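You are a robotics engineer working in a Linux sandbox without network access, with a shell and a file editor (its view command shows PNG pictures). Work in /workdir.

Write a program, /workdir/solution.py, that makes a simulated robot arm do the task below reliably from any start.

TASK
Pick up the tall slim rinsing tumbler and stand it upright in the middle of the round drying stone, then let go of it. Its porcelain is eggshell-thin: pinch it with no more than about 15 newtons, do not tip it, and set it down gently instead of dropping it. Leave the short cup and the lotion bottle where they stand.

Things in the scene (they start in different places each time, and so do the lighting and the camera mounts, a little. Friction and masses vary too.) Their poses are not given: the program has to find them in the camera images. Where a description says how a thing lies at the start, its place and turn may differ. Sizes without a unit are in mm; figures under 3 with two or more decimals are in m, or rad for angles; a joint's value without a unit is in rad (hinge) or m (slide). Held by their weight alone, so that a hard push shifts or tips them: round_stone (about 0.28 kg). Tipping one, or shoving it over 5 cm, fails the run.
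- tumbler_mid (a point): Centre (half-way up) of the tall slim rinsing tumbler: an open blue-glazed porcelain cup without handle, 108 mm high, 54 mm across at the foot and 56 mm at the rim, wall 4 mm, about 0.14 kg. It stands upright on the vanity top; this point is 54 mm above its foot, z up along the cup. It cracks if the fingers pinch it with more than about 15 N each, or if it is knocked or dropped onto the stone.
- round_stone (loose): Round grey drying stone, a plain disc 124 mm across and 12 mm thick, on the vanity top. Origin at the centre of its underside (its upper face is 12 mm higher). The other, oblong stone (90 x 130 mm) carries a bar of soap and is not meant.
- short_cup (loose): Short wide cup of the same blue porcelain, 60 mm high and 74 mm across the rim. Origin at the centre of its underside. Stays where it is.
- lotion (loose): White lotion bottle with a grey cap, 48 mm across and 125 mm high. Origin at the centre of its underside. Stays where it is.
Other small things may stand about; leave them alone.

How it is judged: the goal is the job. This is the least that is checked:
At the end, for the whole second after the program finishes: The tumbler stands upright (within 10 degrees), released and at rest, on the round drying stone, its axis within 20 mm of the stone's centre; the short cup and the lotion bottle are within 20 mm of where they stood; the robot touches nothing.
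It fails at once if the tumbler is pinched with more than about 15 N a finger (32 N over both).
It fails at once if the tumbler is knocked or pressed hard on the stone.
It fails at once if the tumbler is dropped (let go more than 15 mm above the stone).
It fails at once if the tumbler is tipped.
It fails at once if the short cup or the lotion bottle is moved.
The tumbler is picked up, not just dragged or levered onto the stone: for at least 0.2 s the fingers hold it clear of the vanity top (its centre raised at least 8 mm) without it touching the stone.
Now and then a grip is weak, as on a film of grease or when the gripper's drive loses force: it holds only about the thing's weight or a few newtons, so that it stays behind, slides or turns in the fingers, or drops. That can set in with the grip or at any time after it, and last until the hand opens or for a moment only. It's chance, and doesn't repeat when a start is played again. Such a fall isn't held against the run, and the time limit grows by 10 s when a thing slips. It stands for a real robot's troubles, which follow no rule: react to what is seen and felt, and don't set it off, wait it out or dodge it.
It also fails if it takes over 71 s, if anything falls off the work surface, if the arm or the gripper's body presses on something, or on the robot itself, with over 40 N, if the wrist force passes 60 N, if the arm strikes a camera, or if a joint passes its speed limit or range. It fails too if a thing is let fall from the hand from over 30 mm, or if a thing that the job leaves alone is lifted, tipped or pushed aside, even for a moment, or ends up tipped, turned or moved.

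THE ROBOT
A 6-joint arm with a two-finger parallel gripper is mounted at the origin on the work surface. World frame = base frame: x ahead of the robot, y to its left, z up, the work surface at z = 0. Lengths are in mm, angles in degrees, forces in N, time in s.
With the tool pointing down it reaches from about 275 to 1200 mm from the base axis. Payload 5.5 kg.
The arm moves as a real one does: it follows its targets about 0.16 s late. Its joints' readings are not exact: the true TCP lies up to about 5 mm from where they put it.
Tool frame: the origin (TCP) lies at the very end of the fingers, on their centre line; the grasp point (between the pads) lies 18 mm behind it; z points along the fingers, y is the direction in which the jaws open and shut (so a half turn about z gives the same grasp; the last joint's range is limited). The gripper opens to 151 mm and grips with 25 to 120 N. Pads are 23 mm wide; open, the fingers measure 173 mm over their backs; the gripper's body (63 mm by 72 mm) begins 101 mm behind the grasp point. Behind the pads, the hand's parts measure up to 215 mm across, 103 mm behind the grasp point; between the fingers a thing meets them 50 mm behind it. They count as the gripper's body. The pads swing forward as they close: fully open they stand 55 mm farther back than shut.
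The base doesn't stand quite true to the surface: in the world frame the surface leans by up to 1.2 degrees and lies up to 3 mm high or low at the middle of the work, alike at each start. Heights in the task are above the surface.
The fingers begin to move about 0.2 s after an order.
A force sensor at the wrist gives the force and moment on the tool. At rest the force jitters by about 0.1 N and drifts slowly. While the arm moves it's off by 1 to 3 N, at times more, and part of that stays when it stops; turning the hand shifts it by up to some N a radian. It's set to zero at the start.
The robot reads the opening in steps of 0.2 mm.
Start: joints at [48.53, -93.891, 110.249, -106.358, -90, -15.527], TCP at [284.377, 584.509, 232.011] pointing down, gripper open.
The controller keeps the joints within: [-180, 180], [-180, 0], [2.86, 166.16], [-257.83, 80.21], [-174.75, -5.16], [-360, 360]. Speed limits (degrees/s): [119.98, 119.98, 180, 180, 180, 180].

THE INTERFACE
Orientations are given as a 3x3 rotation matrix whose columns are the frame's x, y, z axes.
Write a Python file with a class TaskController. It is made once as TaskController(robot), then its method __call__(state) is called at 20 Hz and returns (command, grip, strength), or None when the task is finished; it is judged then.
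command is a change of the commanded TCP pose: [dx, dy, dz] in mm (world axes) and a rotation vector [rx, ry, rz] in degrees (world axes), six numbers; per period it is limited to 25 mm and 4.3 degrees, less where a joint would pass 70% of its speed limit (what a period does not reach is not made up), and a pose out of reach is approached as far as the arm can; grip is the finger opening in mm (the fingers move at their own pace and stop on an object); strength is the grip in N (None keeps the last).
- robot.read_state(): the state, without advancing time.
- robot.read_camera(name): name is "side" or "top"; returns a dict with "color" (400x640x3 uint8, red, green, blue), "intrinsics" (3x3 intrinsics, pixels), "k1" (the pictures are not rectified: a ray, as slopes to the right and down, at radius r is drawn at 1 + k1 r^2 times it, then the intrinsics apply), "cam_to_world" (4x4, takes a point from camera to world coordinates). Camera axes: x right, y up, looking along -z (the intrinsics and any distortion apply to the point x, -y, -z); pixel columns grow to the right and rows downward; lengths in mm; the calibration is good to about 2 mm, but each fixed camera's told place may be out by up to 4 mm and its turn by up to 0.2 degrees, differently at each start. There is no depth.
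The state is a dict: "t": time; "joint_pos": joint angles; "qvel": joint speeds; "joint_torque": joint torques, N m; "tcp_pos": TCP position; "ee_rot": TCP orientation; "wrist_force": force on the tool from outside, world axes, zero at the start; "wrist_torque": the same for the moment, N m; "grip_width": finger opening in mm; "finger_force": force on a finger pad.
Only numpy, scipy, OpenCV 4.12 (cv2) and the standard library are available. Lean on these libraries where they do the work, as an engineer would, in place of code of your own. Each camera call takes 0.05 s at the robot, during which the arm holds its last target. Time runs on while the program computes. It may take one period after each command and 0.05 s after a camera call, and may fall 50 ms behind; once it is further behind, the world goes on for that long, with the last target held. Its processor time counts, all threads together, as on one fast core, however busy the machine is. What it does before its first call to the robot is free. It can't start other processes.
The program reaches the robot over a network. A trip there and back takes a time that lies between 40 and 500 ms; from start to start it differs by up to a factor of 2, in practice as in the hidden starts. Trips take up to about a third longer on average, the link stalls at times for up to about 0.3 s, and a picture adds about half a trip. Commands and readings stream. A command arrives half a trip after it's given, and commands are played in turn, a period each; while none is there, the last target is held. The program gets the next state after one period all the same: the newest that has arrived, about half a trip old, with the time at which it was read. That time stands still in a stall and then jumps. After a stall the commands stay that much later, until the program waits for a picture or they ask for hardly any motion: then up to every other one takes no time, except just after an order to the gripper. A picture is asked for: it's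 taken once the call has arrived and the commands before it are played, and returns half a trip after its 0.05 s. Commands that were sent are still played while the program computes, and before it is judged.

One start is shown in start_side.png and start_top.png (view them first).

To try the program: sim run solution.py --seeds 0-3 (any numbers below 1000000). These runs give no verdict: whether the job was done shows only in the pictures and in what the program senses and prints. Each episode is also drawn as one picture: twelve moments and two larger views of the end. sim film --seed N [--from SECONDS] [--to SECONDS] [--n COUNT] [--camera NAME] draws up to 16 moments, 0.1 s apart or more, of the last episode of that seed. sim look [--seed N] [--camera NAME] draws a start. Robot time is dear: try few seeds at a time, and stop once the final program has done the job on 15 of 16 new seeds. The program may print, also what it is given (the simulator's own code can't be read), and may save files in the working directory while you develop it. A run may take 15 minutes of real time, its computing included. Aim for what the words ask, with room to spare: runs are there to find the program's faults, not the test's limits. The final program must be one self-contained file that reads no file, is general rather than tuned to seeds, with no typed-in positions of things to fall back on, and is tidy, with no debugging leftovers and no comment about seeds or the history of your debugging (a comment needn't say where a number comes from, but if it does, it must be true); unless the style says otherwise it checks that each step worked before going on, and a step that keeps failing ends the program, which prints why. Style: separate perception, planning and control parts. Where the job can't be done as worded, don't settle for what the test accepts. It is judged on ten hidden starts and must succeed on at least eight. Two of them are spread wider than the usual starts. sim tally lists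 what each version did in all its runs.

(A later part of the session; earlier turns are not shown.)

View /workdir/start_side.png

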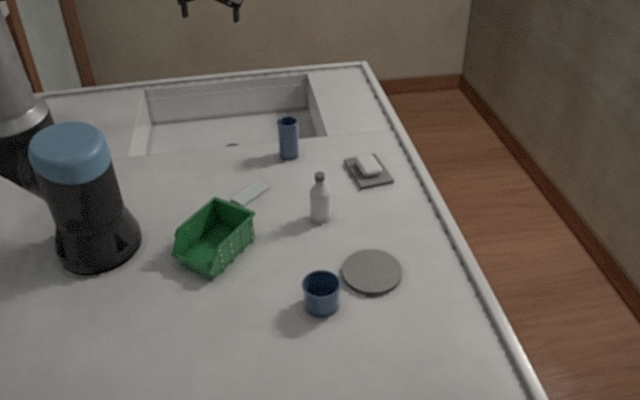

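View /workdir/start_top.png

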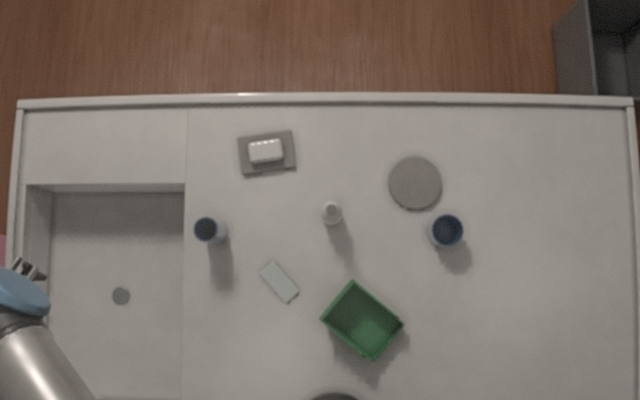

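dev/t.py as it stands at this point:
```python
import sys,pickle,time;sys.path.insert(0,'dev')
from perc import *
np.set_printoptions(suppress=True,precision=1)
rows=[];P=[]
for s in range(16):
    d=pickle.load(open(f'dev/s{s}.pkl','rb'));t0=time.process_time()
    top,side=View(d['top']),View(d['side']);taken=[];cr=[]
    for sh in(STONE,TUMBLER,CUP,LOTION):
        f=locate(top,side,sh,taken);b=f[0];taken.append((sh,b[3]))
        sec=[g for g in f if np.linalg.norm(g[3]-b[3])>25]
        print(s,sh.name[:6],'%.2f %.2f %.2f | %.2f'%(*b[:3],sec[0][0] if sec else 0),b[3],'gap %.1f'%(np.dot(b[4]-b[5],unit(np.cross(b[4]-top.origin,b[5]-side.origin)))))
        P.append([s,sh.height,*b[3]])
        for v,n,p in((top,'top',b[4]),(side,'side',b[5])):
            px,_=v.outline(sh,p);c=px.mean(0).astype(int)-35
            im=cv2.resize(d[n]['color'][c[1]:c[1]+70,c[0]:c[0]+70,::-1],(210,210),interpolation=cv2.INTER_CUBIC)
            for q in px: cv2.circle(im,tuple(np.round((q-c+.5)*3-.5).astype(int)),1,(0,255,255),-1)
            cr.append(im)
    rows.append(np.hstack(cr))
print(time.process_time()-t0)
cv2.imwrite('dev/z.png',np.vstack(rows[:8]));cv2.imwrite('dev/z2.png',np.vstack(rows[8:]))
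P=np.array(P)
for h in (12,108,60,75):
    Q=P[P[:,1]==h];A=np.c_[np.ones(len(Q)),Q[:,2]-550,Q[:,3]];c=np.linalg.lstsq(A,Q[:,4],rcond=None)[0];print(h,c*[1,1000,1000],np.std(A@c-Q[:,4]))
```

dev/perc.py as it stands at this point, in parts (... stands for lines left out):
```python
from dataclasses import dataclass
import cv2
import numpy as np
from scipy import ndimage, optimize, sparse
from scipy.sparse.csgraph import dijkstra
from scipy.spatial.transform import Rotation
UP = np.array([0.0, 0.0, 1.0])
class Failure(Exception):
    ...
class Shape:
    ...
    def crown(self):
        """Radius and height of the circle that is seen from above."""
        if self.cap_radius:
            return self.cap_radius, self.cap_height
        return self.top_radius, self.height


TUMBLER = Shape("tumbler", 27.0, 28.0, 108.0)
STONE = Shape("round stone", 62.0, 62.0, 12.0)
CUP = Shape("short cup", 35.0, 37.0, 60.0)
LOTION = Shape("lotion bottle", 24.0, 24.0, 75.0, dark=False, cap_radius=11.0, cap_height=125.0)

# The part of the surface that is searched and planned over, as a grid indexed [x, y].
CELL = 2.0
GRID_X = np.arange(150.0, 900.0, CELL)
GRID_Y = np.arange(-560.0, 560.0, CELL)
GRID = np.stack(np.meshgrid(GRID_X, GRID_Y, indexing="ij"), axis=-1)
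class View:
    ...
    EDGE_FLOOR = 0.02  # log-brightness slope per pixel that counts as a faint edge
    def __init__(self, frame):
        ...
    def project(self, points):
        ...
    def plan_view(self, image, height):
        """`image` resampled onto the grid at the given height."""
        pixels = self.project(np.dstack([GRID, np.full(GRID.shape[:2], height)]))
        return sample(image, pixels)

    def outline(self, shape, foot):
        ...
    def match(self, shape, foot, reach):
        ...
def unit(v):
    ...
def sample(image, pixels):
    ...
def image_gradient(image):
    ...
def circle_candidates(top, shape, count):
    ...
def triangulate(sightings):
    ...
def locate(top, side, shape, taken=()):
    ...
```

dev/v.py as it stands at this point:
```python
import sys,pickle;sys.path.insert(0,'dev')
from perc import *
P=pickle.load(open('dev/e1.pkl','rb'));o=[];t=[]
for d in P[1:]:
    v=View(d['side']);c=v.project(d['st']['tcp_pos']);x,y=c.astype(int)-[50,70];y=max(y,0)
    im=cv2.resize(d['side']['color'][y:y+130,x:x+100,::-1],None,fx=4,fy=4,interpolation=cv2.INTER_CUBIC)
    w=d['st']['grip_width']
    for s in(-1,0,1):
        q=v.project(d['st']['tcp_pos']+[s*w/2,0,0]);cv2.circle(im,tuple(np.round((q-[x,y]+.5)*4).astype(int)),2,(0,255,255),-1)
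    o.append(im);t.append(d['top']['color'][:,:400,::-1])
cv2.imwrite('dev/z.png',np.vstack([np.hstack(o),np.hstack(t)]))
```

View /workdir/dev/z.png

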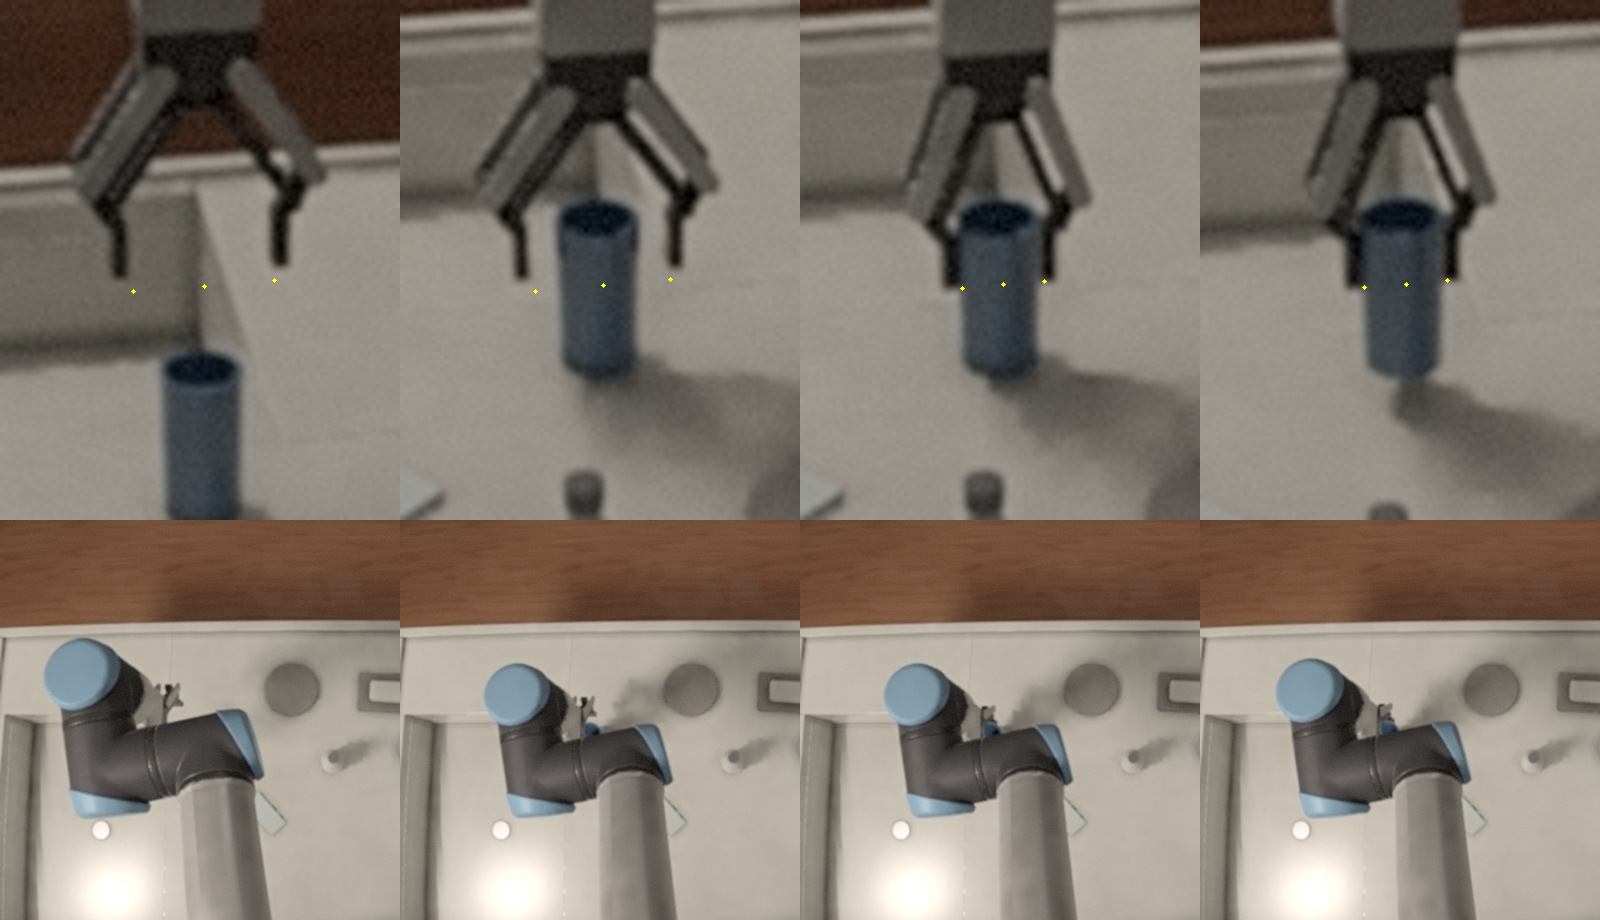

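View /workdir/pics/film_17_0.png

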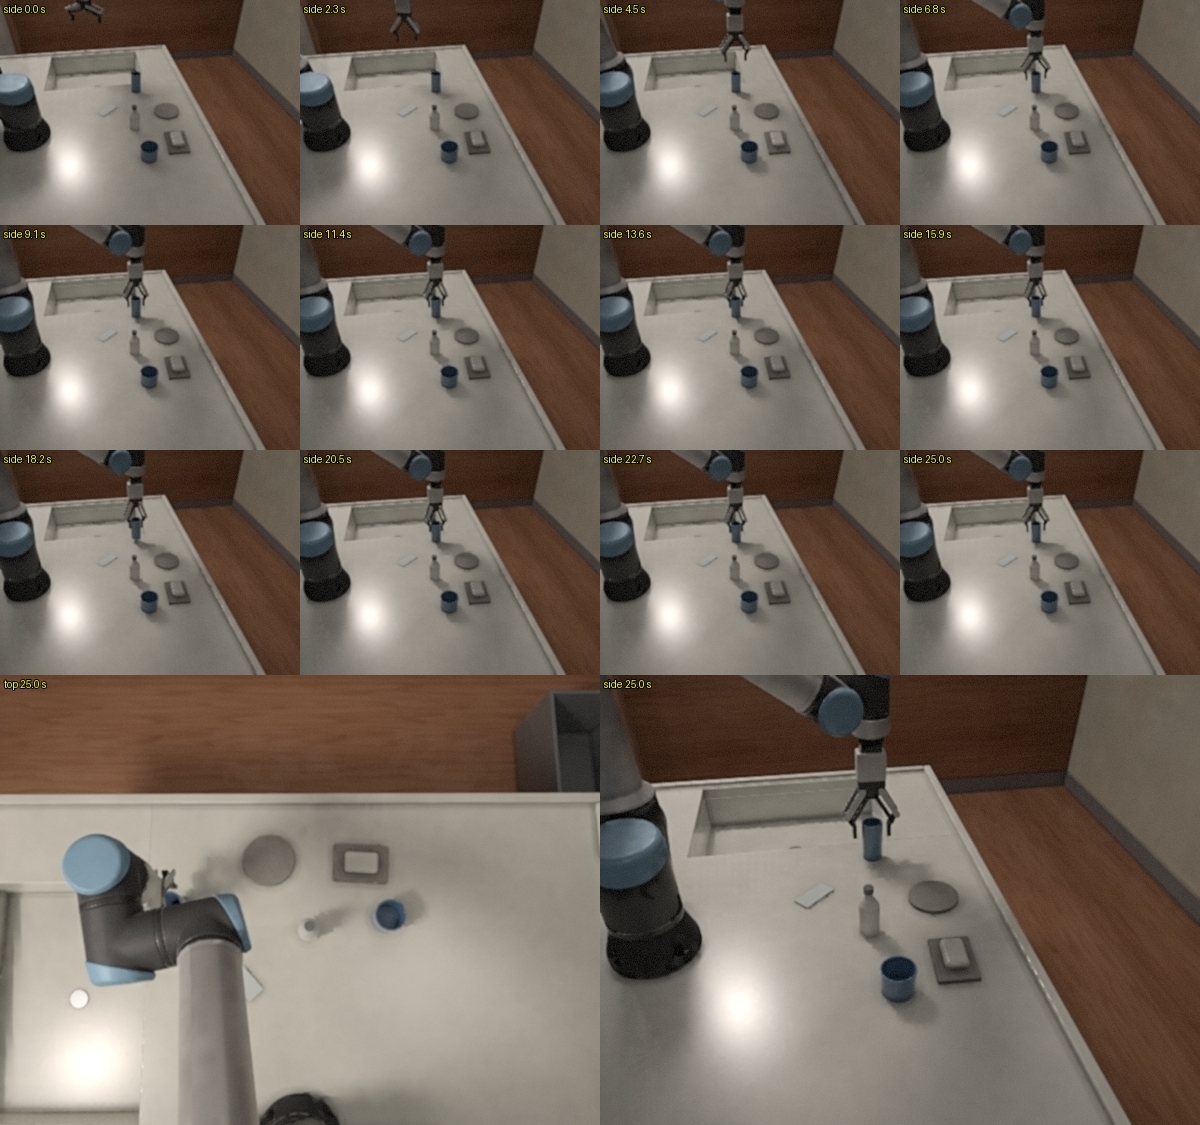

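```bash
cd /workdir; cat > dev/v.py <<'E'
import sys,pickle;sys.path.insert(0,'dev')
from perc import *
o=[]
for s in range(16):
    d=pickle.load(open(f'dev/s{s}.pkl','rb'));v=View(d['top'])
    b=cv2.GaussianBlur(v.log_color,(0,0),0.9)
    g=np.sqrt(np.max([np.sum(image_gradient(b[...,i].copy())**2,-1) for i in range(3)],0))
    im=d['top']['color'][...,::-1].copy();im[g>.03]=(255,100,0);im[g>.045]=(0,255,255);im[g>.06]=(0,0,255)
    o.append(im[100:390,130:530])
cv2.imwrite('dev/z.png',np.vstack([np.hstack(o[i:i+4]) for i in range(0,16,4)]))
E
python3 dev/v.py
```

View /workdir/dev/z.png

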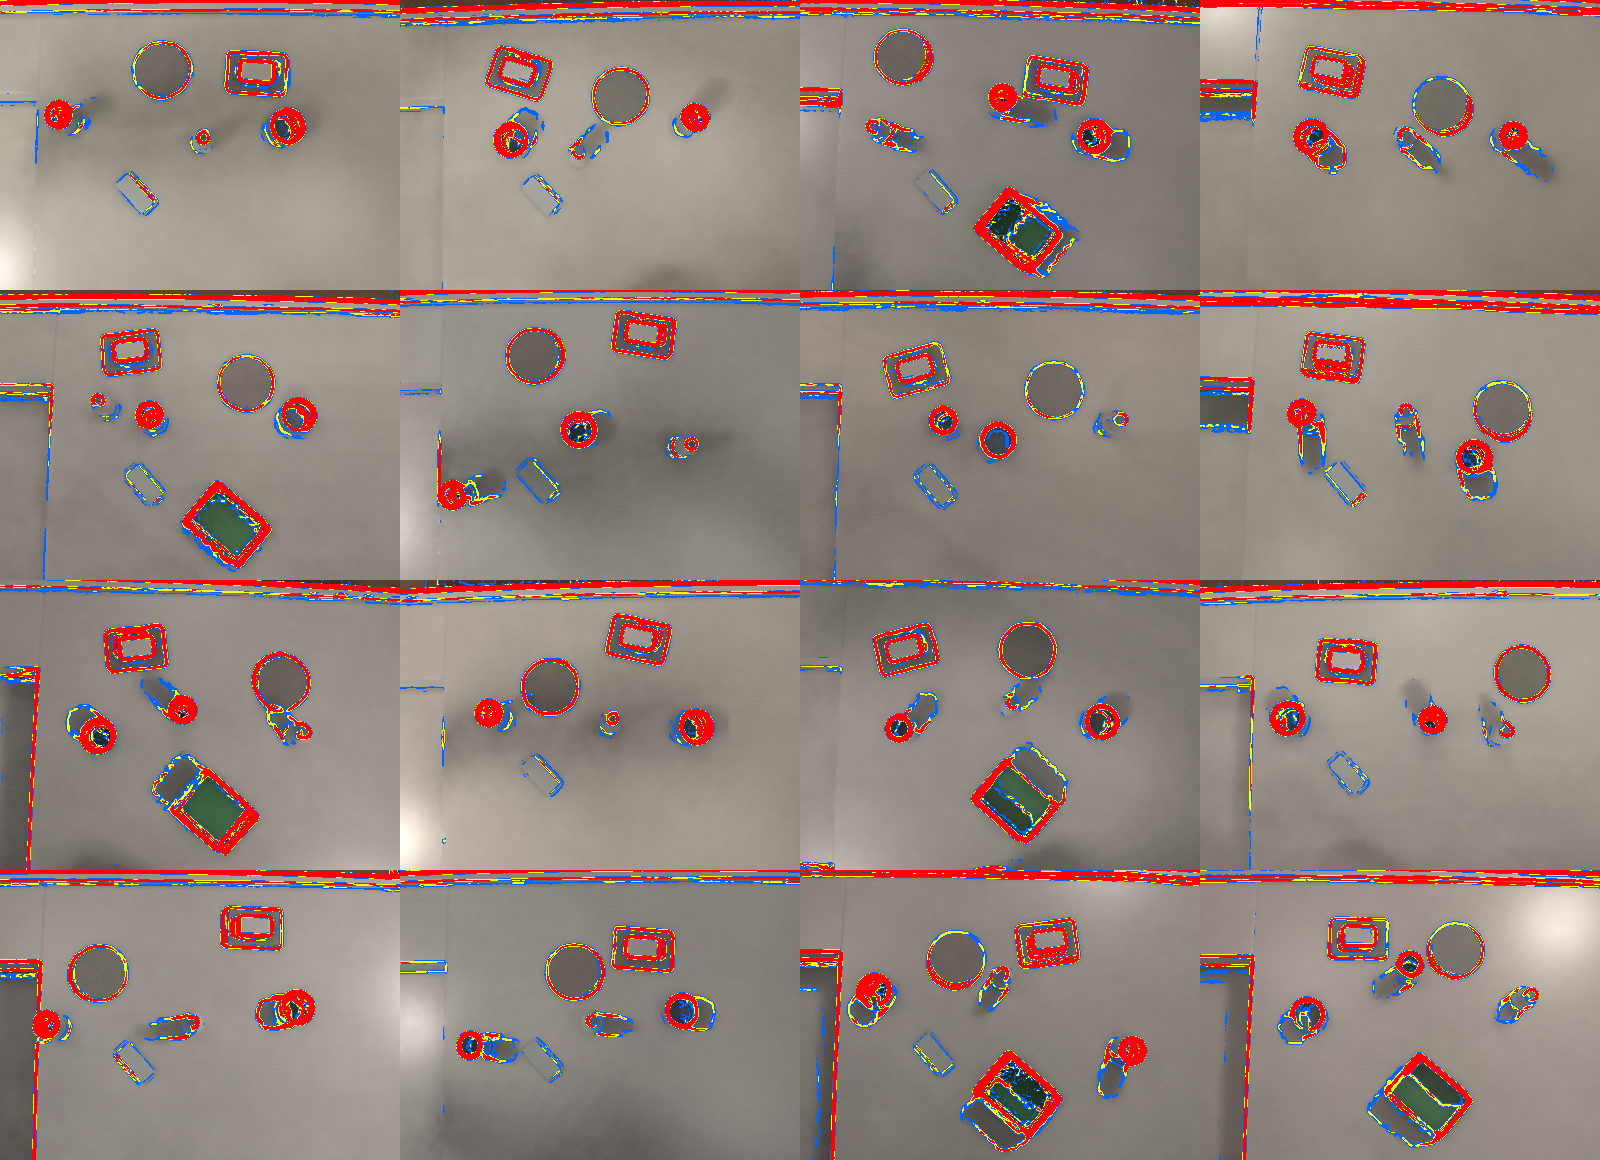

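```bash
cd /workdir; cat > solution.py <<'E'
"""Stand the rinsing tumbler in the middle of the round drying stone.

Perception fits the outlines of the known shapes to the edges in both cameras.
Planning picks a jaw direction and a low route round the other things, so that a
tumbler that slips has only a short way to go and stays between the fingers.
Control pinches by position, because the gripper's weakest setting would crack the
porcelain, and sets down by feel.  Lengths are in mm, forces in N, times in s.
"""
from dataclasses import dataclass

import cv2
import numpy as np
from scipy import ndimage, sparse
from scipy.sparse.csgraph import dijkstra
from scipy.spatial.transform import Rotation

UP = np.array([0.0, 0.0, 1.0])
PERIOD = 0.05

# The part of the surface that is searched and planned over, as a grid indexed [x, y].
CELL = 2.0
GRID = np.stack(np.meshgrid(np.arange(150.0, 900.0, CELL), np.arange(-560.0, 560.0, CELL),
                            indexing="ij"), axis=-1)


class Failure(Exception):
    """The job cannot go on; the message says why."""


class Setback(Exception):
    """A step did not work, but the job can be tried again from a fresh look."""


def unit(v):
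    return v / np.linalg.norm(v, axis=-1, keepdims=True)


def level_distance(a, b):
    """Distance in plan between points, or arrays of points."""
    return np.linalg.norm(a[..., :2] - b[..., :2], axis=-1)


# ------------------------------------------------------------------------------------
# Perception
# ------------------------------------------------------------------------------------

@dataclass(frozen=True)
class RoundThing:
    """An upright solid of revolution, placed by the centre of its foot."""
    name: str
    profile: tuple  # (radius, height) pairs from the foot upward
    dark: bool = True  # darker than the vanity top in any light

    @property
    def radius(self):
        return max(r for r, _ in self.profile)

    @property
    def height(self):
        return self.profile[-1][1]

    def edges(self, view, foot):
        """Points on the visible outline, with its direction and the outward direction there."""
        angles = np.linspace(0.0, 2.0 * np.pi, 40, endpoint=False)
        radial = np.column_stack([np.cos(angles), np.sin(angles), np.zeros_like(angles)])
        to_camera = view.origin - foot

        def arc(radius, height, outward):
            if radius < 15.0:
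                outward = outward[::2]
            return foot + radius * outward + height * UP, np.cross(UP, outward), outward

        if to_camera[2] > 2.0 * np.hypot(*to_camera[:2]):  # from above only the top shows well
            return arc(*self.profile[-1], radial)
        near = radial @ to_camera > 0.0
        parts = [arc(*self.profile[-1], radial[~near]), arc(*self.profile[0], radial[near])]
        across = unit(np.cross(UP, to_camera))
        for (r0, z0), (r1, z1) in zip(self.profile, self.profile[1:]):
            for outward in (across, -across):
                parts.append(segment(foot + r0 * outward + z0 * UP, foot + r1 * outward + z1 * UP, outward))
        return tuple(np.vstack(column) for column in zip(*parts))


TUMBLER = RoundThing("tumbler", ((27.0, 0.0), (28.0, 108.0)))
STONE = RoundThing("round stone", ((62.0, 0.0), (62.0, 12.0)))
CUP = RoundThing("short cup", ((35.0, 0.0), (37.0, 60.0)))
LOTION = RoundThing("lotion bottle", ((24.0, 0.0), (24.0, 78.0), (10.5, 105.0), (10.5, 125.0)), dark=False)


@dataclass(frozen=True)
class Pads:
    """The two finger pads of the open hand, placed by the TCP."""
    axes: np.ndarray
    opening: float
    dark = True
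    WIDTH, THICKNESS, LENGTH, LINK = 23.0, 8.0, 28.0, 80.0

    def edges(self, view, tcp):
        """The sides and the lower end of each pad's silhouette, as for `RoundThing.edges`."""
        half = 0.5 * self.opening
        swing = self.LINK - np.sqrt(self.LINK ** 2 - half ** 2)
        parts = []
        for sign in (1.0, -1.0):
            corners = tcp + np.array([[0.5 * x * self.WIDTH, sign * (half + y), -swing - z]
                                      for x in (-1, 1) for y in (0.0, self.THICKNESS)
                                      for z in (0.0, self.LENGTH)]) @ self.axes.T
            hull = corners[cv2.convexHull(view.project(corners).astype(np.float32), returnPoints=False).ravel()]
            for a, b in zip(hull, np.roll(hull, 1, axis=0)):
                outward = 0.5 * (a + b) - corners.mean(axis=0)
                if outward[2] < 1.0:
                    parts.append(segment(a, b, outward, spacing=3.0))
        return tuple(np.vstack(column) for column in zip(*parts))


def segment(a, b, outward, spacing=6.0):
    """Outline points, directions and outward directions along a straight edge."""
    share = np.linspace(0.0, 1.0, int(np.linalg.norm(b - a) / spacing) + 2)[1:-1, None]
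    return a + share * (b - a), np.tile(unit(b - a), (len(share), 1)), np.tile(unit(outward), (len(share), 1))


def sample(image, pixels):
    return cv2.remap(image, pixels.astype(np.float32), None, cv2.INTER_LINEAR, borderMode=cv2.BORDER_REPLICATE)


def image_gradient(image):
    """Slopes per pixel along the columns and along the rows, stacked on a last axis."""
    return np.stack([cv2.Sobel(image, cv2.CV_32F, *order, scale=0.125) for order in ((1, 0), (0, 1))], axis=-1)


class View:
    """One camera picture with its geometry.  Log brightness makes edges independent of the light."""

    EDGE_FLOOR = 0.02  # slope that counts as a faint edge

    def __init__(self, frame):
        self.intrinsics = np.asarray(frame["intrinsics"], float)
        self.k1 = float(frame["k1"])
        pose = np.asarray(frame["cam_to_world"], float)
        self.axes = pose[:3, :3] * [1.0, -1.0, -1.0]
        self.origin = pose[:3, 3]
        self.log_color = cv2.GaussianBlur(np.log(frame["color"].astype(np.float32) + 12.0), (0, 0), 0.8)
        self.log_grey = self.log_color @ np.float32([0.6, 0.3, 0.1])
        self.gradient = image_gradient(self.log_grey)

    def project(self, points):
        local = (points - self.origin) @ self.axes
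        slopes = local[..., :2] / local[..., 2:]
        slopes = slopes * (1.0 + self.k1 * np.sum(slopes ** 2, axis=-1, keepdims=True))
        return slopes * np.diag(self.intrinsics)[:2] + self.intrinsics[:2, 2]

    def sight(self, point):
        return unit(point - self.origin)

    def plan_view(self, image, height):
        """`image` resampled onto the grid at the given height."""
        return sample(image, self.project(np.dstack([GRID, np.full(GRID.shape[:2], height)])))

    def outline(self, shape, place):
        """Pixels and outward normals of the outline of `shape` at `place`."""
        points, along, outward = shape.edges(self, place)
        pixels = self.project(points)
        normals = unit(self.project(points + along) - pixels)[:, ::-1] * [1.0, -1.0]
        normals *= np.sign(np.sum(normals * (self.project(points + outward) - pixels), axis=1))[:, None]
        return pixels, normals

    def match(self, shape, place, reach):
        """Best fit of the outline within `reach` across the line of sight: (place, score 0..1)."""
        trials, _, agreement = self._try_shifts(shape, place, reach, 1.5)
        place = trials[np.argmax(np.mean(agreement ** 3, axis=1))]
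        trials, slope, agreement = self._try_shifts(shape, place, 3.0, 0.3)
        best = np.argmax(np.mean(np.sqrt(slope) * agreement ** 2, axis=1))
        return trials[best], float(np.mean(agreement[best] ** 3))

    def _try_shifts(self, shape, place, reach, step):
        """Shifted places, and for each the edge slope and its agreement with the outline's normals."""
        sight = self.sight(place)
        right = unit(np.cross(sight, UP) if abs(sight[2]) < 0.9 else np.cross(sight, self.axes[:, 1]))
        offsets = np.linspace(-reach, reach, 2 * round(reach / step) + 1)
        a, b = (grid.reshape(-1, 1) for grid in np.meshgrid(offsets, offsets))
        trials = place + a * right + b * np.cross(sight, right)
        pixels, normals = self.outline(shape, place)
        middle = shape.edges(self, place)[0].mean(axis=0)
        shifts = self.project(middle + trials - place) - self.project(middle)
        gradient = sample(self.gradient, pixels + shifts[:, None])
        slope = np.sum(gradient * normals, axis=-1)
        slope = np.maximum(slope, 0.0) if shape.dark else np.abs(slope)
        return trials, slope, slope / np.sqrt(np.sum(gradient ** 2, axis=-1) + self.EDGE_FLOOR ** 2)


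@dataclass
class Sighting:
    """A thing's foot as fitted in each view: a point on each line of sight, and that line's direction."""
    above: np.ndarray
    above_sight: np.ndarray
    beside: np.ndarray
    beside_sight: np.ndarray
    score: float

    def foot(self, side_error=None):
        """Where the lines of sight pass nearest each other.

        Once the side camera's error against the hand is known, its corrected line is
        trusted fully and the top view only says how far along it the thing is.
        """
        beside = self.beside if side_error is None else self.beside - side_error
        directions = np.column_stack([self.above_sight, -self.beside_sight])
        s, t = np.linalg.lstsq(directions, beside - self.above, rcond=None)[0]
        on_top_line, on_side_line = self.above + s * self.above_sight, beside + t * self.beside_sight
        return 0.5 * (on_top_line + on_side_line) if side_error is None else on_side_line


@dataclass
class Scene:
    tumbler: Sighting
    stone: Sighting
    cup: np.ndarray
    lotion: np.ndarray
    solid: np.ndarray  # grid cells with the strong edges of other things
    marked: np.ndarray  # grid cells with faint edges: flat things, or shadows


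def circle_candidates(top, thing, count):
    """Places where the top view shows a dark disc the size of the thing's top."""
    radius, height = thing.profile[-1]
    gradient = image_gradient(top.plan_view(top.log_grey, height))
    direction = gradient / np.sqrt(np.sum(gradient ** 2, axis=-1, keepdims=True) + top.EDGE_FLOOR ** 2)
    span = np.arange(-int(radius / CELL) - 3, int(radius / CELL) + 4) * CELL
    offsets = np.dstack(np.meshgrid(span, span))
    distance = np.linalg.norm(offsets, axis=-1, keepdims=True)
    template = np.exp(-0.5 * ((distance - radius) / 1.5) ** 2) * offsets / np.maximum(distance, 1.0)
    response = sum(cv2.filter2D(direction[..., i], -1, template[..., i]) for i in range(2))
    peaks = np.argwhere(response == ndimage.maximum_filter(response, 11))
    peaks = peaks[np.argsort(-response[tuple(peaks.T)])[:count]]
    return [np.append(GRID[i, j], 0.0) for i, j in peaks]


def locate(top, side, thing, taken=(), offset=0.0, reach=27.0, candidates=6, min_score=0.5):
    """The candidate for `thing` that fits both views best.

    `taken` lists (thing, foot) pairs that it cannot overlap; the side view is searched
    within `reach` of the top view's fit plus `offset`.
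    """
    best = None
    for guess in circle_candidates(top, thing, candidates):
        if any(level_distance(guess, foot) < other.radius + 0.5 * thing.radius for other, foot in taken):
            continue
        above, top_score = top.match(thing, guess, 4.5)
        beside, side_score = side.match(thing, above + offset, reach)
        found = Sighting(above, top.sight(above), beside, side.sight(beside), np.sqrt(top_score * side_score))
        if best is None or found.score > best.score:
            best = found
    if best is None or best.score < min_score:
        raise Setback(f"the {thing.name} was not found in the pictures")
    return best


def find_clutter(top, tumbler, stone):
    """Grid masks of the strong and the faint edges that are not the tumbler's or the stone's."""
    strength = np.linalg.norm(image_gradient(top.log_color), axis=-1).max(axis=-1)
    own = np.zeros(strength.shape, np.uint8)
    for thing, seen in ((TUMBLER, tumbler), (STONE, stone)):
        rim = top.outline(thing, seen.above)[0]
        foot = top.project(thing.edges(top, seen.above)[0] - thing.height * UP)
        cv2.fillConvexPoly(own, cv2.convexHull(np.round(np.vstack([rim, foot])).astype(np.int32)), 1)
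    strength[ndimage.binary_dilation(own, np.ones((3, 3)), iterations=4)] = 0.0
    strength = top.plan_view(strength, STONE.height)
    labels, _ = ndimage.label(strength > 0.06, np.ones((3, 3)))
    outlines = np.unique(labels[strength > 0.095])
    return np.isin(labels, outlines), strength > 0.035


def find_scene(top, side):
    stone = locate(top, side, STONE)
    offset = stone.beside - stone.above  # how the two cameras disagree about the surface
    tumbler = locate(top, side, TUMBLER, offset=offset, reach=21.0, min_score=0.6)
    taken = [(STONE, stone.foot()), (TUMBLER, tumbler.foot())]
    cup = locate(top, side, CUP, taken, offset, reach=15.0, min_score=0.4)
    taken.append((CUP, cup.foot()))
    offset = 0.5 * (offset + cup.beside - cup.above)
    lotion = locate(top, side, LOTION, taken, offset, reach=9.0, candidates=40, min_score=0.35)
    return Scene(tumbler, stone, cup.foot(), lotion.foot(), *find_clutter(top, tumbler, stone))


def find_side_error(side, state):
    """How far from the reported TCP the side camera sees the open hand, or None if it is not seen."""
    seen, score = side.match(Pads(state["ee_rot"], state["grip_width"]), state["tcp_pos"], 13.5)
    print('DBG pads', seen - state["tcp_pos"], score)
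    return seen - state["tcp_pos"] if score > 0.45 else None


def find_sag(side, expected):
    """How far the tumbler hangs below the `expected` foot, or None if it is not in the hand."""
    seen, score = side.match(TUMBLER, expected - 10.0 * UP, 21.0)
    sight = side.sight(expected)
    right = unit(np.cross(sight, UP))
    upward = np.cross(right, sight)
    print('DBG sag', -((seen - expected) @ upward) / upward[2], (seen - expected) @ right, score)
    if score < 0.35 or abs((seen - expected) @ right) > 12.0:
        return None
    return float((expected - seen) @ upward / upward[2])


# ------------------------------------------------------------------------------------
# Planning
# ------------------------------------------------------------------------------------

GRASP_HEIGHT = 60.0  # TCP above the tumbler's foot
OPENING = 84.0  # while the fingers pass the tumbler
HAND_HALF_SIZE = np.array([18.0, 76.0])  # plan outline of the open fingers and their knuckles
STONE_CLEARANCE = 11.0  # foot above the stone's face during a low carry
OFF_STONE = STONE.radius + TUMBLER.radius + 8.0  # distance from its centre that is clear of the stone
ON_STONE = STONE.radius - TUMBLER.radius  # distance within which the whole foot is on it


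def plan_hand_rotation(scene, side_sight, current):
    """Tool pointing down, jaws as nearly across the side camera's sight as the neighbours allow."""
    def axes(yaw):
        return np.array([[np.cos(yaw), np.sin(yaw), 0.0], [np.sin(yaw), -np.cos(yaw), 0.0], [0.0, 0.0, -1.0]])

    def merit(turn):
        flat = axes(facing + turn)[:2, :2]
        gaps = [np.linalg.norm(np.maximum(np.abs((foot - spot.foot())[:2] @ flat) - HAND_HALF_SIZE, 0.0)) - radius
                for spot in (scene.tumbler, scene.stone)
                for foot, radius in ((scene.lotion, LOTION.radius), (scene.cup, 0.5 * CUP.radius))]
        return min(*gaps, 25.0) - 8.0 * abs(turn)

    facing = np.arctan2(side_sight[1], side_sight[0])
    yaw = facing + max(np.radians(np.arange(-70.0, 71.0, 5.0)), key=merit)
    options = (Rotation.from_matrix(axes(yaw + half_turn)) for half_turn in (0.0, np.pi))
    return min(options, key=lambda rotation: (rotation * current.inv()).magnitude())


def cheapest_path(cost, start, goal):
    """Grid indices of the cheapest 8-connected path."""
    index = np.arange(cost.size).reshape(cost.shape)
    pairs = ((index[:-1], index[1:], 1.0), (index[:, :-1], index[:, 1:], 1.0),
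             (index[:-1, :-1], index[1:, 1:], np.sqrt(2.0)), (index[:-1, 1:], index[1:, :-1], np.sqrt(2.0)))
    heads, tails = (np.concatenate([pair[i].ravel() for pair in pairs]) for i in (0, 1))
    lengths = np.concatenate([np.full(a.size, length) for a, _, length in pairs])
    graph = sparse.csr_matrix((lengths * (cost.flat[heads] + cost.flat[tails]), (heads, tails)), (cost.size,) * 2)
    _, previous = dijkstra(graph, directed=False, indices=index[goal], return_predecessors=True)
    path = [index[start]]
    while previous[path[-1]] >= 0:
        path.append(previous[path[-1]])
    return np.unravel_index(path, cost.shape)


@dataclass
class Route:
    """The way of the tumbler's foot from above its place to above the stone's centre."""
    points: np.ndarray
    surface: np.ndarray  # height of the vanity top under each point
    free: np.ndarray  # whether the tumbler could be stood on the vanity top there

    def nearest(self, point):
        return int(np.argmin(level_distance(self.points, point)))


def plan_route(scene, start, stone):
    """A low route round the other things; a straight one over them if there is no way through."""
    gap = np.minimum.reduce([
        ndimage.distance_transform_edt(~scene.solid) * CELL,
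        level_distance(GRID, scene.cup) - CUP.radius,
        level_distance(GRID, scene.lotion) - LOTION.radius - 15.0,  # the hand is wider than the tumbler
        np.linalg.norm(GRID, axis=-1) - 250.0,  # the arm cannot work close to its base
    ]) - TUMBLER.radius
    near_marks = ndimage.distance_transform_edt(~scene.marked) * CELL < TUMBLER.radius + 5.0
    cost = (1.0 + 0.7 * near_marks + 2.0 * (level_distance(GRID, stone) < OFF_STONE)
            + (np.maximum(35.0 - gap, 0.0) / 12.0) ** 2 + 200.0 * (gap < 8.0))
    coarse = GRID[::3, ::3]
    ends = [np.unravel_index(np.argmin(level_distance(coarse, end)), coarse.shape[:2]) for end in (start, stone)]
    plan = coarse[cheapest_path(cost[::3, ::3], *ends)]
    plan = ndimage.gaussian_filter1d(plan, 2.0, axis=0, mode="nearest")
    plan = np.vstack([start[:2], plan[1:-1], stone[:2]])

    def gaps_along(line):
        return ndimage.map_coordinates(gap, ((line - GRID[0, 0]) / CELL).T, order=1, mode="nearest")

    gaps = gaps_along(plan)
    lift = STONE.height + STONE_CLEARANCE
    if gaps.min() < min(8.0, gaps[0] - 2.0, gaps[-1] - 2.0):
        plan = np.linspace(start[:2], stone[:2], len(plan))
        gaps, lift = gaps_along(plan), LOTION.height + 25.0
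    from_start, to_stone = level_distance(plan, start), level_distance(plan, stone)
    surface = start[2] + (stone[2] - start[2]) * from_start / np.maximum(from_start + to_stone, 1.0)
    free = (gaps > 5.0) & (to_stone > OFF_STONE)
    free[0] = True
    return Route(np.column_stack([plan, surface + lift]), surface, free)


# ------------------------------------------------------------------------------------
# Control
# ------------------------------------------------------------------------------------

class Arm:
    """Motion and grip primitives.  Each is a generator that yields one command per period."""

    STRENGTH = 25.0  # the gripper's weakest setting
    PINCH = 7.5  # wanted force on each pad
    PINCH_LIMIT = 11.5  # above this the jaws are eased
    GRIP_STIFFNESS = 13.0  # pad force per mm of commanded opening
    PAD_STIFFNESS = 20.0  # pad force per mm of measured opening
    TOUCH = 0.7  # rise in upward wrist force that means contact
    BUMP = 7.0  # change in wrist force that stops a guarded move

    def __init__(self, state):
        self.state = state
        self.position = np.array(state["tcp_pos"], float)
        self.rotation = Rotation.from_matrix(state["ee_rot"])
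        self.opening = float(state["grip_width"])

    def step(self, shift=(0.0, 0.0, 0.0), turn=(0.0, 0.0, 0.0)):
        excess = self.state["finger_force"] - self.PINCH
        if self.state["finger_force"] > self.PINCH_LIMIT:
            self.opening = max(self.opening, self._pinch_opening())
        self.position = self.position + shift
        self.rotation = Rotation.from_rotvec(turn, degrees=True) * self.rotation
        yield np.concatenate([shift, turn]), self.opening, self.STRENGTH

    def wait(self, duration):
        end = self.state["t"] + duration
        while self.state["t"] < end:
            yield from self.step()

    def mean_force(self, periods=5):
        readings = []
        for _ in range(periods):
            yield from self.step()
            readings.append(self.state["wrist_force"])
        return np.mean(readings, axis=0)

    def settle(self, tolerance=0.4):
        """Wait until the arm has reached its target."""
        end = self.state["t"] + 2.5
        while np.linalg.norm(self.state["tcp_pos"] - self.position) > tolerance and self.state["t"] < end:
            yield from self.step()
        if np.linalg.norm(self.state["tcp_pos"] - self.position) > 3.0:
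            self.position = np.array(self.state["tcp_pos"], float)
            self.rotation = Rotation.from_matrix(self.state["ee_rot"])
            raise Setback("the arm did not reach its target")

    def follow(self, points, speed, acceleration, rotation=None, alarm=None):
        """Move through `points`, braking early if `alarm()` turns true; returns whether it got there."""
        points = np.vstack([self.position, points])
        marks = np.append(0.0, np.cumsum(np.linalg.norm(np.diff(points, axis=0), axis=1)))
        length = max(marks[-1], 1e-6)
        turn = np.zeros(3) if rotation is None else (rotation * self.rotation.inv()).as_rotvec(degrees=True)
        speed = min(speed, 60.0 * length / max(np.linalg.norm(turn), 1e-6))
        done, pace, alarmed = 0.0, 0.0, False
        while done < length:
            alarmed = alarmed or (alarm is not None and alarm())
            if alarmed:
                pace -= 3.0 * acceleration * PERIOD
                if pace <= 0.0:
                    return False
            else:
                pace = min(speed, pace + acceleration * PERIOD, np.sqrt(2.0 * acceleration * (length - done)))
            reached = min(done + pace * PERIOD, length)
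            target = np.array([np.interp(reached, marks, column) for column in points.T])
            yield from self.step(target - self.position, turn * (reached - done) / length)
            done = reached
        return not alarmed

    def bump_alarm(self):
        """A test for the wrist force having changed from its present value."""
        start = np.array(self.state["wrist_force"])
        return lambda: np.linalg.norm(self.state["wrist_force"] - start) > self.BUMP

    def grip_alarm(self):
        """A test for a bump or a change of the pinch, which a sliding tapered wall also causes."""
        start, bumped = self.state["finger_force"], self.bump_alarm()
        return lambda: abs(self.state["finger_force"] - start) > 1.2 or bumped()

    def _pinch_opening(self):
        """The commanded opening that gives the wanted pinch on what is between the pads now."""
        unloaded = self.state["grip_width"] + self.state["finger_force"] / self.PAD_STIFFNESS
        return unloaded - self.PINCH / self.GRIP_STIFFNESS

    def pinch(self, width):
        """Close on a thing about `width` across.

        On the last stretch the order never leads the measured opening by more than the
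        wanted squeeze, so late readings slow the jaws down but cannot overload the thing.
        """
        while self.opening > width + 1.5 and self.state["finger_force"] < 1.5:
            self.opening = max(self.opening - (1.5 if self.opening > width + 14.0 else 0.4), width + 1.5)
            yield from self.step()
        end = self.state["t"] + 6.0
        while self.state["finger_force"] < self.PINCH - 1.5:
            if self.state["grip_width"] < width - 3.0:
                raise Setback("the fingers closed without finding the tumbler's full width")
            if self.state["t"] > end:
                raise Setback("the pinch did not build up")
            self.opening = min(self.opening, max(self.opening - 0.1, self._pinch_opening()))
            yield from self.step()
        yield from self.wait(0.6)

    def release(self):
        """Ease the pinch off, then open fully clear of the tumbler."""
        for _ in range(6):
            self.opening = min(self.opening + 0.25, OPENING)
            yield from self.step()
        self.opening = OPENING
        end = self.state["t"] + 3.0
        while self.state["grip_width"] < OPENING - 2.0:
            if self.state["t"] > end:
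                raise Failure("the fingers do not open")
            yield from self.step()

    def touch_down(self, depth):
        """Creep down by at most `depth` until the load is carried; returns whether that was felt.

        The target never leads the measured position by much, which bounds the contact force
        even when the link stalls.
        """
        yield from self.settle(0.25)
        hanging = (yield from self.mean_force())[2]
        lowest, end = self.position[2] - depth, self.state["t"] + depth + 3.0
        while self.position[2] > lowest and self.state["t"] < end:
            if self.state["wrist_force"][2] - hanging > self.TOUCH:
                yield from self.step(min(self.state["tcp_pos"][2] - self.position[2] - 0.12, 1.0) * UP)
                yield from self.wait(0.45)
                f = (yield from self.mean_force(3))[2] - hanging
                print('DBG touch', f, self.position[2] - lowest, depth)
                if f > self.TOUCH:
                    return True
            lead = self.state["tcp_pos"][2] - self.position[2]
            yield from self.step(-np.clip(0.8 - lead, 0.0, 0.09) * UP)
        return False


class TaskController:
    """Look, pick, carry, set down and look again, until the tumbler is seen standing in place."""

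    ATTEMPTS = 4
    PLACED = 12.0  # distance from the stone's centre that counts as its middle
    SLIPPED = 5.0  # sag in the fingers that counts as a slip
    HEIGHT_DOUBT = 6.0  # allowance for the error of a height seen by the cameras

    def __init__(self, robot):
        self.robot = robot
        self.arm = Arm(robot.read_state())
        self.lookout = self.arm.position.copy()  # where the arm starts, clear of both views
        self.side_error = np.zeros(3)
        self.hold = GRASP_HEIGHT * UP  # TCP relative to the held tumbler's foot
        self.job = self.run()

    def __call__(self, state):
        self.arm.state = state
        try:
            return next(self.job, None)
        except (Failure, Setback) as reason:
            print(f"Stopped: {reason}.")
            return None

    def run(self):
        for attempt in range(self.ATTEMPTS + 1):
            scene = yield from self.survey()
            miss = level_distance(scene.tumbler.foot(), scene.stone.foot())
            if miss < self.PLACED:
                print(f"Done: the tumbler stands {miss:.1f} mm from the stone's centre.")
                return
            if attempt < self.ATTEMPTS:
                try:
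                    yield from self.transfer(scene)
                except Setback as reason:
                    print(f"Attempt {attempt + 1}: {reason}.")
                yield from self.withdraw()
        raise Failure(f"the tumbler is not on the stone's middle after {self.ATTEMPTS} attempts")

    def look(self, camera):
        return View(self.robot.read_camera(camera))

    def survey(self):
        for _ in range(2):
            try:
                return find_scene(self.look("top"), self.look("side"))
            except Setback as reason:
                print(f"Looking again: {reason}.")
                yield from self.arm.wait(0.3)
        return find_scene(self.look("top"), self.look("side"))

    def transfer(self, scene):
        yield from self.hover(scene)
        start, stone = scene.tumbler.foot(self.side_error), scene.stone.foot(self.side_error)
        route = plan_route(scene, start, stone)
        print('DBG start', start, 'stone', stone, 'lift', route.points[0] - start, 't', self.arm.state['t'])
        yield from self.grasp(start)
        sag, steady = yield from self.carry(route)
        print('DBG carried', sag, steady, self.arm.state['t'])
        if steady:
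            yield from self.set_down(stone[2] + STONE.height, sag)
        else:
            yield from self.rescue(route, stone, sag)
            raise Setback("the tumbler slipped in the fingers")

    def hover(self, scene):
        """Stop above the tumbler and measure where the side camera sees the hand."""
        arm = self.arm
        arm.opening = OPENING
        rotation = plan_hand_rotation(scene, scene.tumbler.beside_sight, arm.rotation)
        above = scene.tumbler.foot() + (TUMBLER.height + 50.0) * UP
        yield from arm.follow(above, 450.0, 700.0, rotation)
        yield from arm.settle()
        error = find_side_error(self.look("side"), self.robot.read_state())
        if error is None:
            raise Setback("the fingers were not seen above the tumbler")
        self.side_error = error

    def grasp(self, foot):
        arm = self.arm
        grasp = foot + self.hold
        yield from arm.follow(np.append(grasp[:2], foot[2] + TUMBLER.height + 15.0), 120.0, 400.0)
        if not (yield from arm.follow(grasp, 60.0, 300.0, alarm=arm.bump_alarm())):
            raise Setback("the hand met something on its way down")
        yield from arm.settle()
        yield from arm.pinch(2.0 * TUMBLER.radius + 1.5)

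    def measure_sag(self):
        return find_sag(self.look("side"), self.arm.position - self.hold + self.side_error)

    def carry(self, route):
        """Lift and follow the route, checking the hold after the lift, before the stone and above it.

        Returns the tumbler's sag in the fingers and whether the hold stayed good.
        """
        arm = self.arm
        pinch = arm.state["finger_force"]
        before_stone = int(np.flatnonzero(level_distance(route.points, route.points[-1]) > OFF_STONE).max(initial=0))
        index, alarms = 0, 0
        for stop in sorted({0, before_stone, len(route.points) - 1}):
            arrived = False
            while not arrived:
                arrived = yield from arm.follow(route.points[index:stop + 1] + self.hold,
                                                90.0 if stop else 40.0, 200.0, alarm=arm.grip_alarm())
                yield from arm.settle(1.0)
                sag = self.measure_sag()
                alarms += not arrived
                slack = arm.state["finger_force"] < 0.6 * pinch
                if sag is None or sag > self.SLIPPED or slack or alarms > 3:
                    return sag, False
                index = min(route.nearest(arm.position) + 1, stop)
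        return sag, True

    def set_down(self, support, sag):
        """Lower the tumbler onto a face at height `support` and make sure that it stands there."""
        arm = self.arm
        for _ in range(3):
            near = support + self.hold[2] + sag + self.HEIGHT_DOUBT
            if near < arm.position[2]:
                yield from arm.follow(np.append(arm.position[:2], near), 40.0, 150.0, alarm=arm.grip_alarm())
            if arm.position[2] < near + 1.0 and (yield from arm.touch_down(2.0 * self.HEIGHT_DOUBT)):
                return
            # A weak grip hides the contact: the tumbler then stays behind while the hand sinks.
            yield from arm.settle(1.0)
            sag = self.measure_sag()
            if sag is None:
                raise Setback("the tumbler left the fingers")
            if arm.position[2] - self.hold[2] - sag < support + 2.0:
                return
        raise Failure("the tumbler could not be set down")

    def rescue(self, route, stone, sag):
        """Stand a slipping tumbler on the nearest level spot, so that it can be gripped afresh."""
        arm = self.arm
        if sag is None:
            return
        index = route.nearest(arm.position)
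        foot = arm.position - self.hold - sag * UP
        face = stone[2] + STONE.height
        from_centre = level_distance(foot, stone)
        if not route.free[index] and from_centre > ON_STONE:
            if from_centre < STONE.radius or (from_centre < OFF_STONE and foot[2] > face + 4.0):
                way = route.points[index:]
            else:
                last_free = np.flatnonzero(route.free[:index + 1])[-1]
                way = route.points[last_free:index + 1][::-1]
            yield from arm.follow(way + self.hold, 50.0, 200.0, alarm=arm.bump_alarm())
            yield from arm.settle(1.0)
            index, sag = route.nearest(arm.position), self.measure_sag()
            if sag is None:
                return
        on_stone = level_distance(arm.position, stone) < STONE.radius
        yield from self.set_down(face if on_stone else route.surface[index], sag)

    def withdraw(self):
        """Let go, rise straight up and leave the cameras' view."""
        arm = self.arm
        print('DBG release', arm.state['t'], arm.state['wrist_force'], arm.state['finger_force'])
        yield from arm.release()
        yield from arm.follow(np.append(arm.position[:2], self.lookout[2] - 40.0), 200.0, 400.0)
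        yield from arm.follow(self.lookout, 450.0, 700.0)
        yield from arm.settle(2.0)
E
sed -i '/excess = /d' solution.py
cat > dev/t.py <<'E'
import sys,pickle,time,glob;sys.path.insert(0,'.')
import solution as S
from solution import *
np.set_printoptions(suppress=True,precision=1)
ol=S.locate
def loc(top,side,thing,taken=(),*a,**k):
    r=ol(top,side,thing,taken,*a,**k);k['min_score']=0
    try:s2=ol(top,side,thing,list(taken)+[(LOTION,r.foot())],*a,**k).score
    except Setback:s2=0
    print('%s %.2f/%.2f z%5.1f'%(thing.name[:5],r.score,s2,r.foot()[2]),end=' | ');return r
S.locate=loc;o=[]
for s in map(int,sys.argv[1:]):
    d=pickle.load(open(f'dev/s{s}.pkl','rb'));t0=time.process_time()
    top,side=View(d['top']),View(d['side']);print(s,end=' ')
    sc=find_scene(top,side);r=plan_route(sc,sc.tumbler.foot(),sc.stone.foot())
    R=plan_hand_rotation(sc,sc.tumbler.beside_sight,Rotation.from_matrix(d['st']['ee_rot'])).as_matrix()
    print('lift %.0f len %.0f t %.2f'%(r.points[0,2]-r.surface[0],np.linalg.norm(np.diff(r.points,axis=0),axis=1).sum(),time.process_time()-t0))
    im=top.plan_view(d['top']['color'][...,::-1].copy(),12);im[sc.marked]=(255,100,0);im[sc.solid]=(0,0,255)
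    g=lambda p:tuple(int(round(v)) for v in ((p[:2]-GRID[0,0])/CELL)[::-1])
    for p in r.points[::3]:cv2.circle(im,g(p),14,(0,200,0),1)
    cv2.circle(im,g(sc.lotion),12,(0,255,255),2);cv2.circle(im,g(sc.cup),18,(255,0,255),2)
    for p in(r.points[0],r.points[-1]):cv2.line(im,g(p+76*R[:,1]),g(p-76*R[:,1]),(255,255,255),2)
    o.append(im[20:320,80:480][::-1,::-1])
while len(o)%4:o.append(o[0]*0)
cv2.imwrite('dev/z.png',np.vstack([np.hstack(o[i:i+4]) for i in range(0,len(o),4)]))
E
python3 dev/t.py $(seq 0 15); python3 - <<'E'
import pickle;from solution import *
P=pickle.load(open('dev/e1.pkl','rb'))
for d in P[1:3]: find_side_error(View(d['side']),d['st'])
for d in P[3:]: find_sag(View(d['side']),d['st']['tcp_pos']-60*UP)
E
```

View /workdir/dev/z.png

```text
0 round 0.78/0.38 z -2.2 | tumbl 0.94/0.69 z -5.4 | short 0.93/0.36 z -8.6 | lotio 0.82/0.50 z -6.8 | lift 23 len 253 t 0.76
1 round 0.76/0.40 z-12.9 | tumbl 0.93/0.61 z-16.2 | short 0.89/0.36 z-13.5 | lotio 0.68/0.49 z-13.1 | lift 23 len 180 t 0.70
2 round 0.83/0.47 z  4.1 | tumbl 0.93/0.63 z -4.3 | short 0.91/0.46 z -3.9 | lotio 0.78/0.48 z -9.2 | lift 23 len 271 t 0.69
3 round 0.67/0.41 z -1.9 | tumbl 0.89/0.67 z -8.4 | short 0.82/0.49 z -6.8 | lotio 0.68/0.47 z -8.4 | lift 23 len 170 t 0.69
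4 round 0.78/0.43 z -4.9 | tumbl 0.94/0.49 z -4.3 | short 0.86/0.37 z -8.5 | lotio 0.63/0.51 z -1.0 | lift 23 len 253 t 0.69
5 round 0.88/0.38 z  2.7 | tumbl 0.91/0.68 z -5.1 | short 0.94/0.42 z -3.7 | lotio 0.75/0.54 z -8.3 | lift 23 len 378 t 0.68
6 round 0.70/0.36 z -1.4 | tumbl 0.86/0.51 z -3.5 | short 0.92/0.32 z -4.0 | lotio 0.67/0.35 z -5.4 | lift 23 len 277 t 0.66
7 round 0.79/0.40 z -3.4 | tumbl 0.90/0.72 z -1.4 | short 0.85/0.47 z -3.1 | lotio 0.74/0.43 z -3.1 | lift 23 len 511 t 0.68
8 round 0.78/0.40 z-12.8 | tumbl 0.90/0.67 z -9.7 | short 0.91/0.24 z -8.7 | lotio 0.54/0.51 z-24.8 | lift 23 len 259 t 0.70
9 round 0.84/0.39 z  0.8 | tumbl 0.94/0.65 z -2.0 | short 0.92/0.27 z -6.4 | lotio 0.73/0.55 z -5.0 | lift 23 len 150 t 0.68
10 round 0.86/0.40 z  4.0 | tumbl 0.93/0.53 z  4.3 | short 0.88/0.40 z -0.9 | lotio 0.71/0.42 z  1.3 | lift 23 len 403 t 0.69
11 round 0.89/0.38 z -5.5 | tumbl 0.89/0.65 z -2.5 | short 0.93/0.34 z  1.4 | lotio 0.63/0.46 z -5.8 | lift 23 len 267 t 0.72
12 round 0.81/0.38 z -3.3 | tumbl 0.90/0.62 z -1.9 | short 0.75/0.45 z -5.8 | lotio 0.67/0.40 z -6.1 | lift 23 len 161 t 0.72
13 round 0.85/0.36 z -0.1 | tumbl 0.86/0.68 z -4.4 | short 0.91/0.39 z -6.3 | lotio 0.82/0.56 z -5.8 | lift 23 len 310 t 0.67
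14 round 0.67/0.47 z-10.8 | tumbl 0.92/0.63 z-12.6 | short 0.86/0.45 z -8.8 | lotio 0.64/0.50 z-10.2 | lift 23 len 525 t 0.72
15 round 0.84/0.42 z -9.2 | tumbl 0.82/0.55 z -6.5 | short 0.80/0.38 z -6.9 | lotio 0.63/0.44 z -8.9 | lift 23 len 126 t 0.73
DBG pads [-2.25030259  1.26042808  1.87704934] 0.919594606454735
DBG pads [-2.53067353  1.42505841  1.80843169] 0.9134109595669729
DBG sag 1.1001661901158775 -6.0 0.6907667502921041
DBG sag -0.5828915445153772 -6.596200597456512 0.6236890310547402
```

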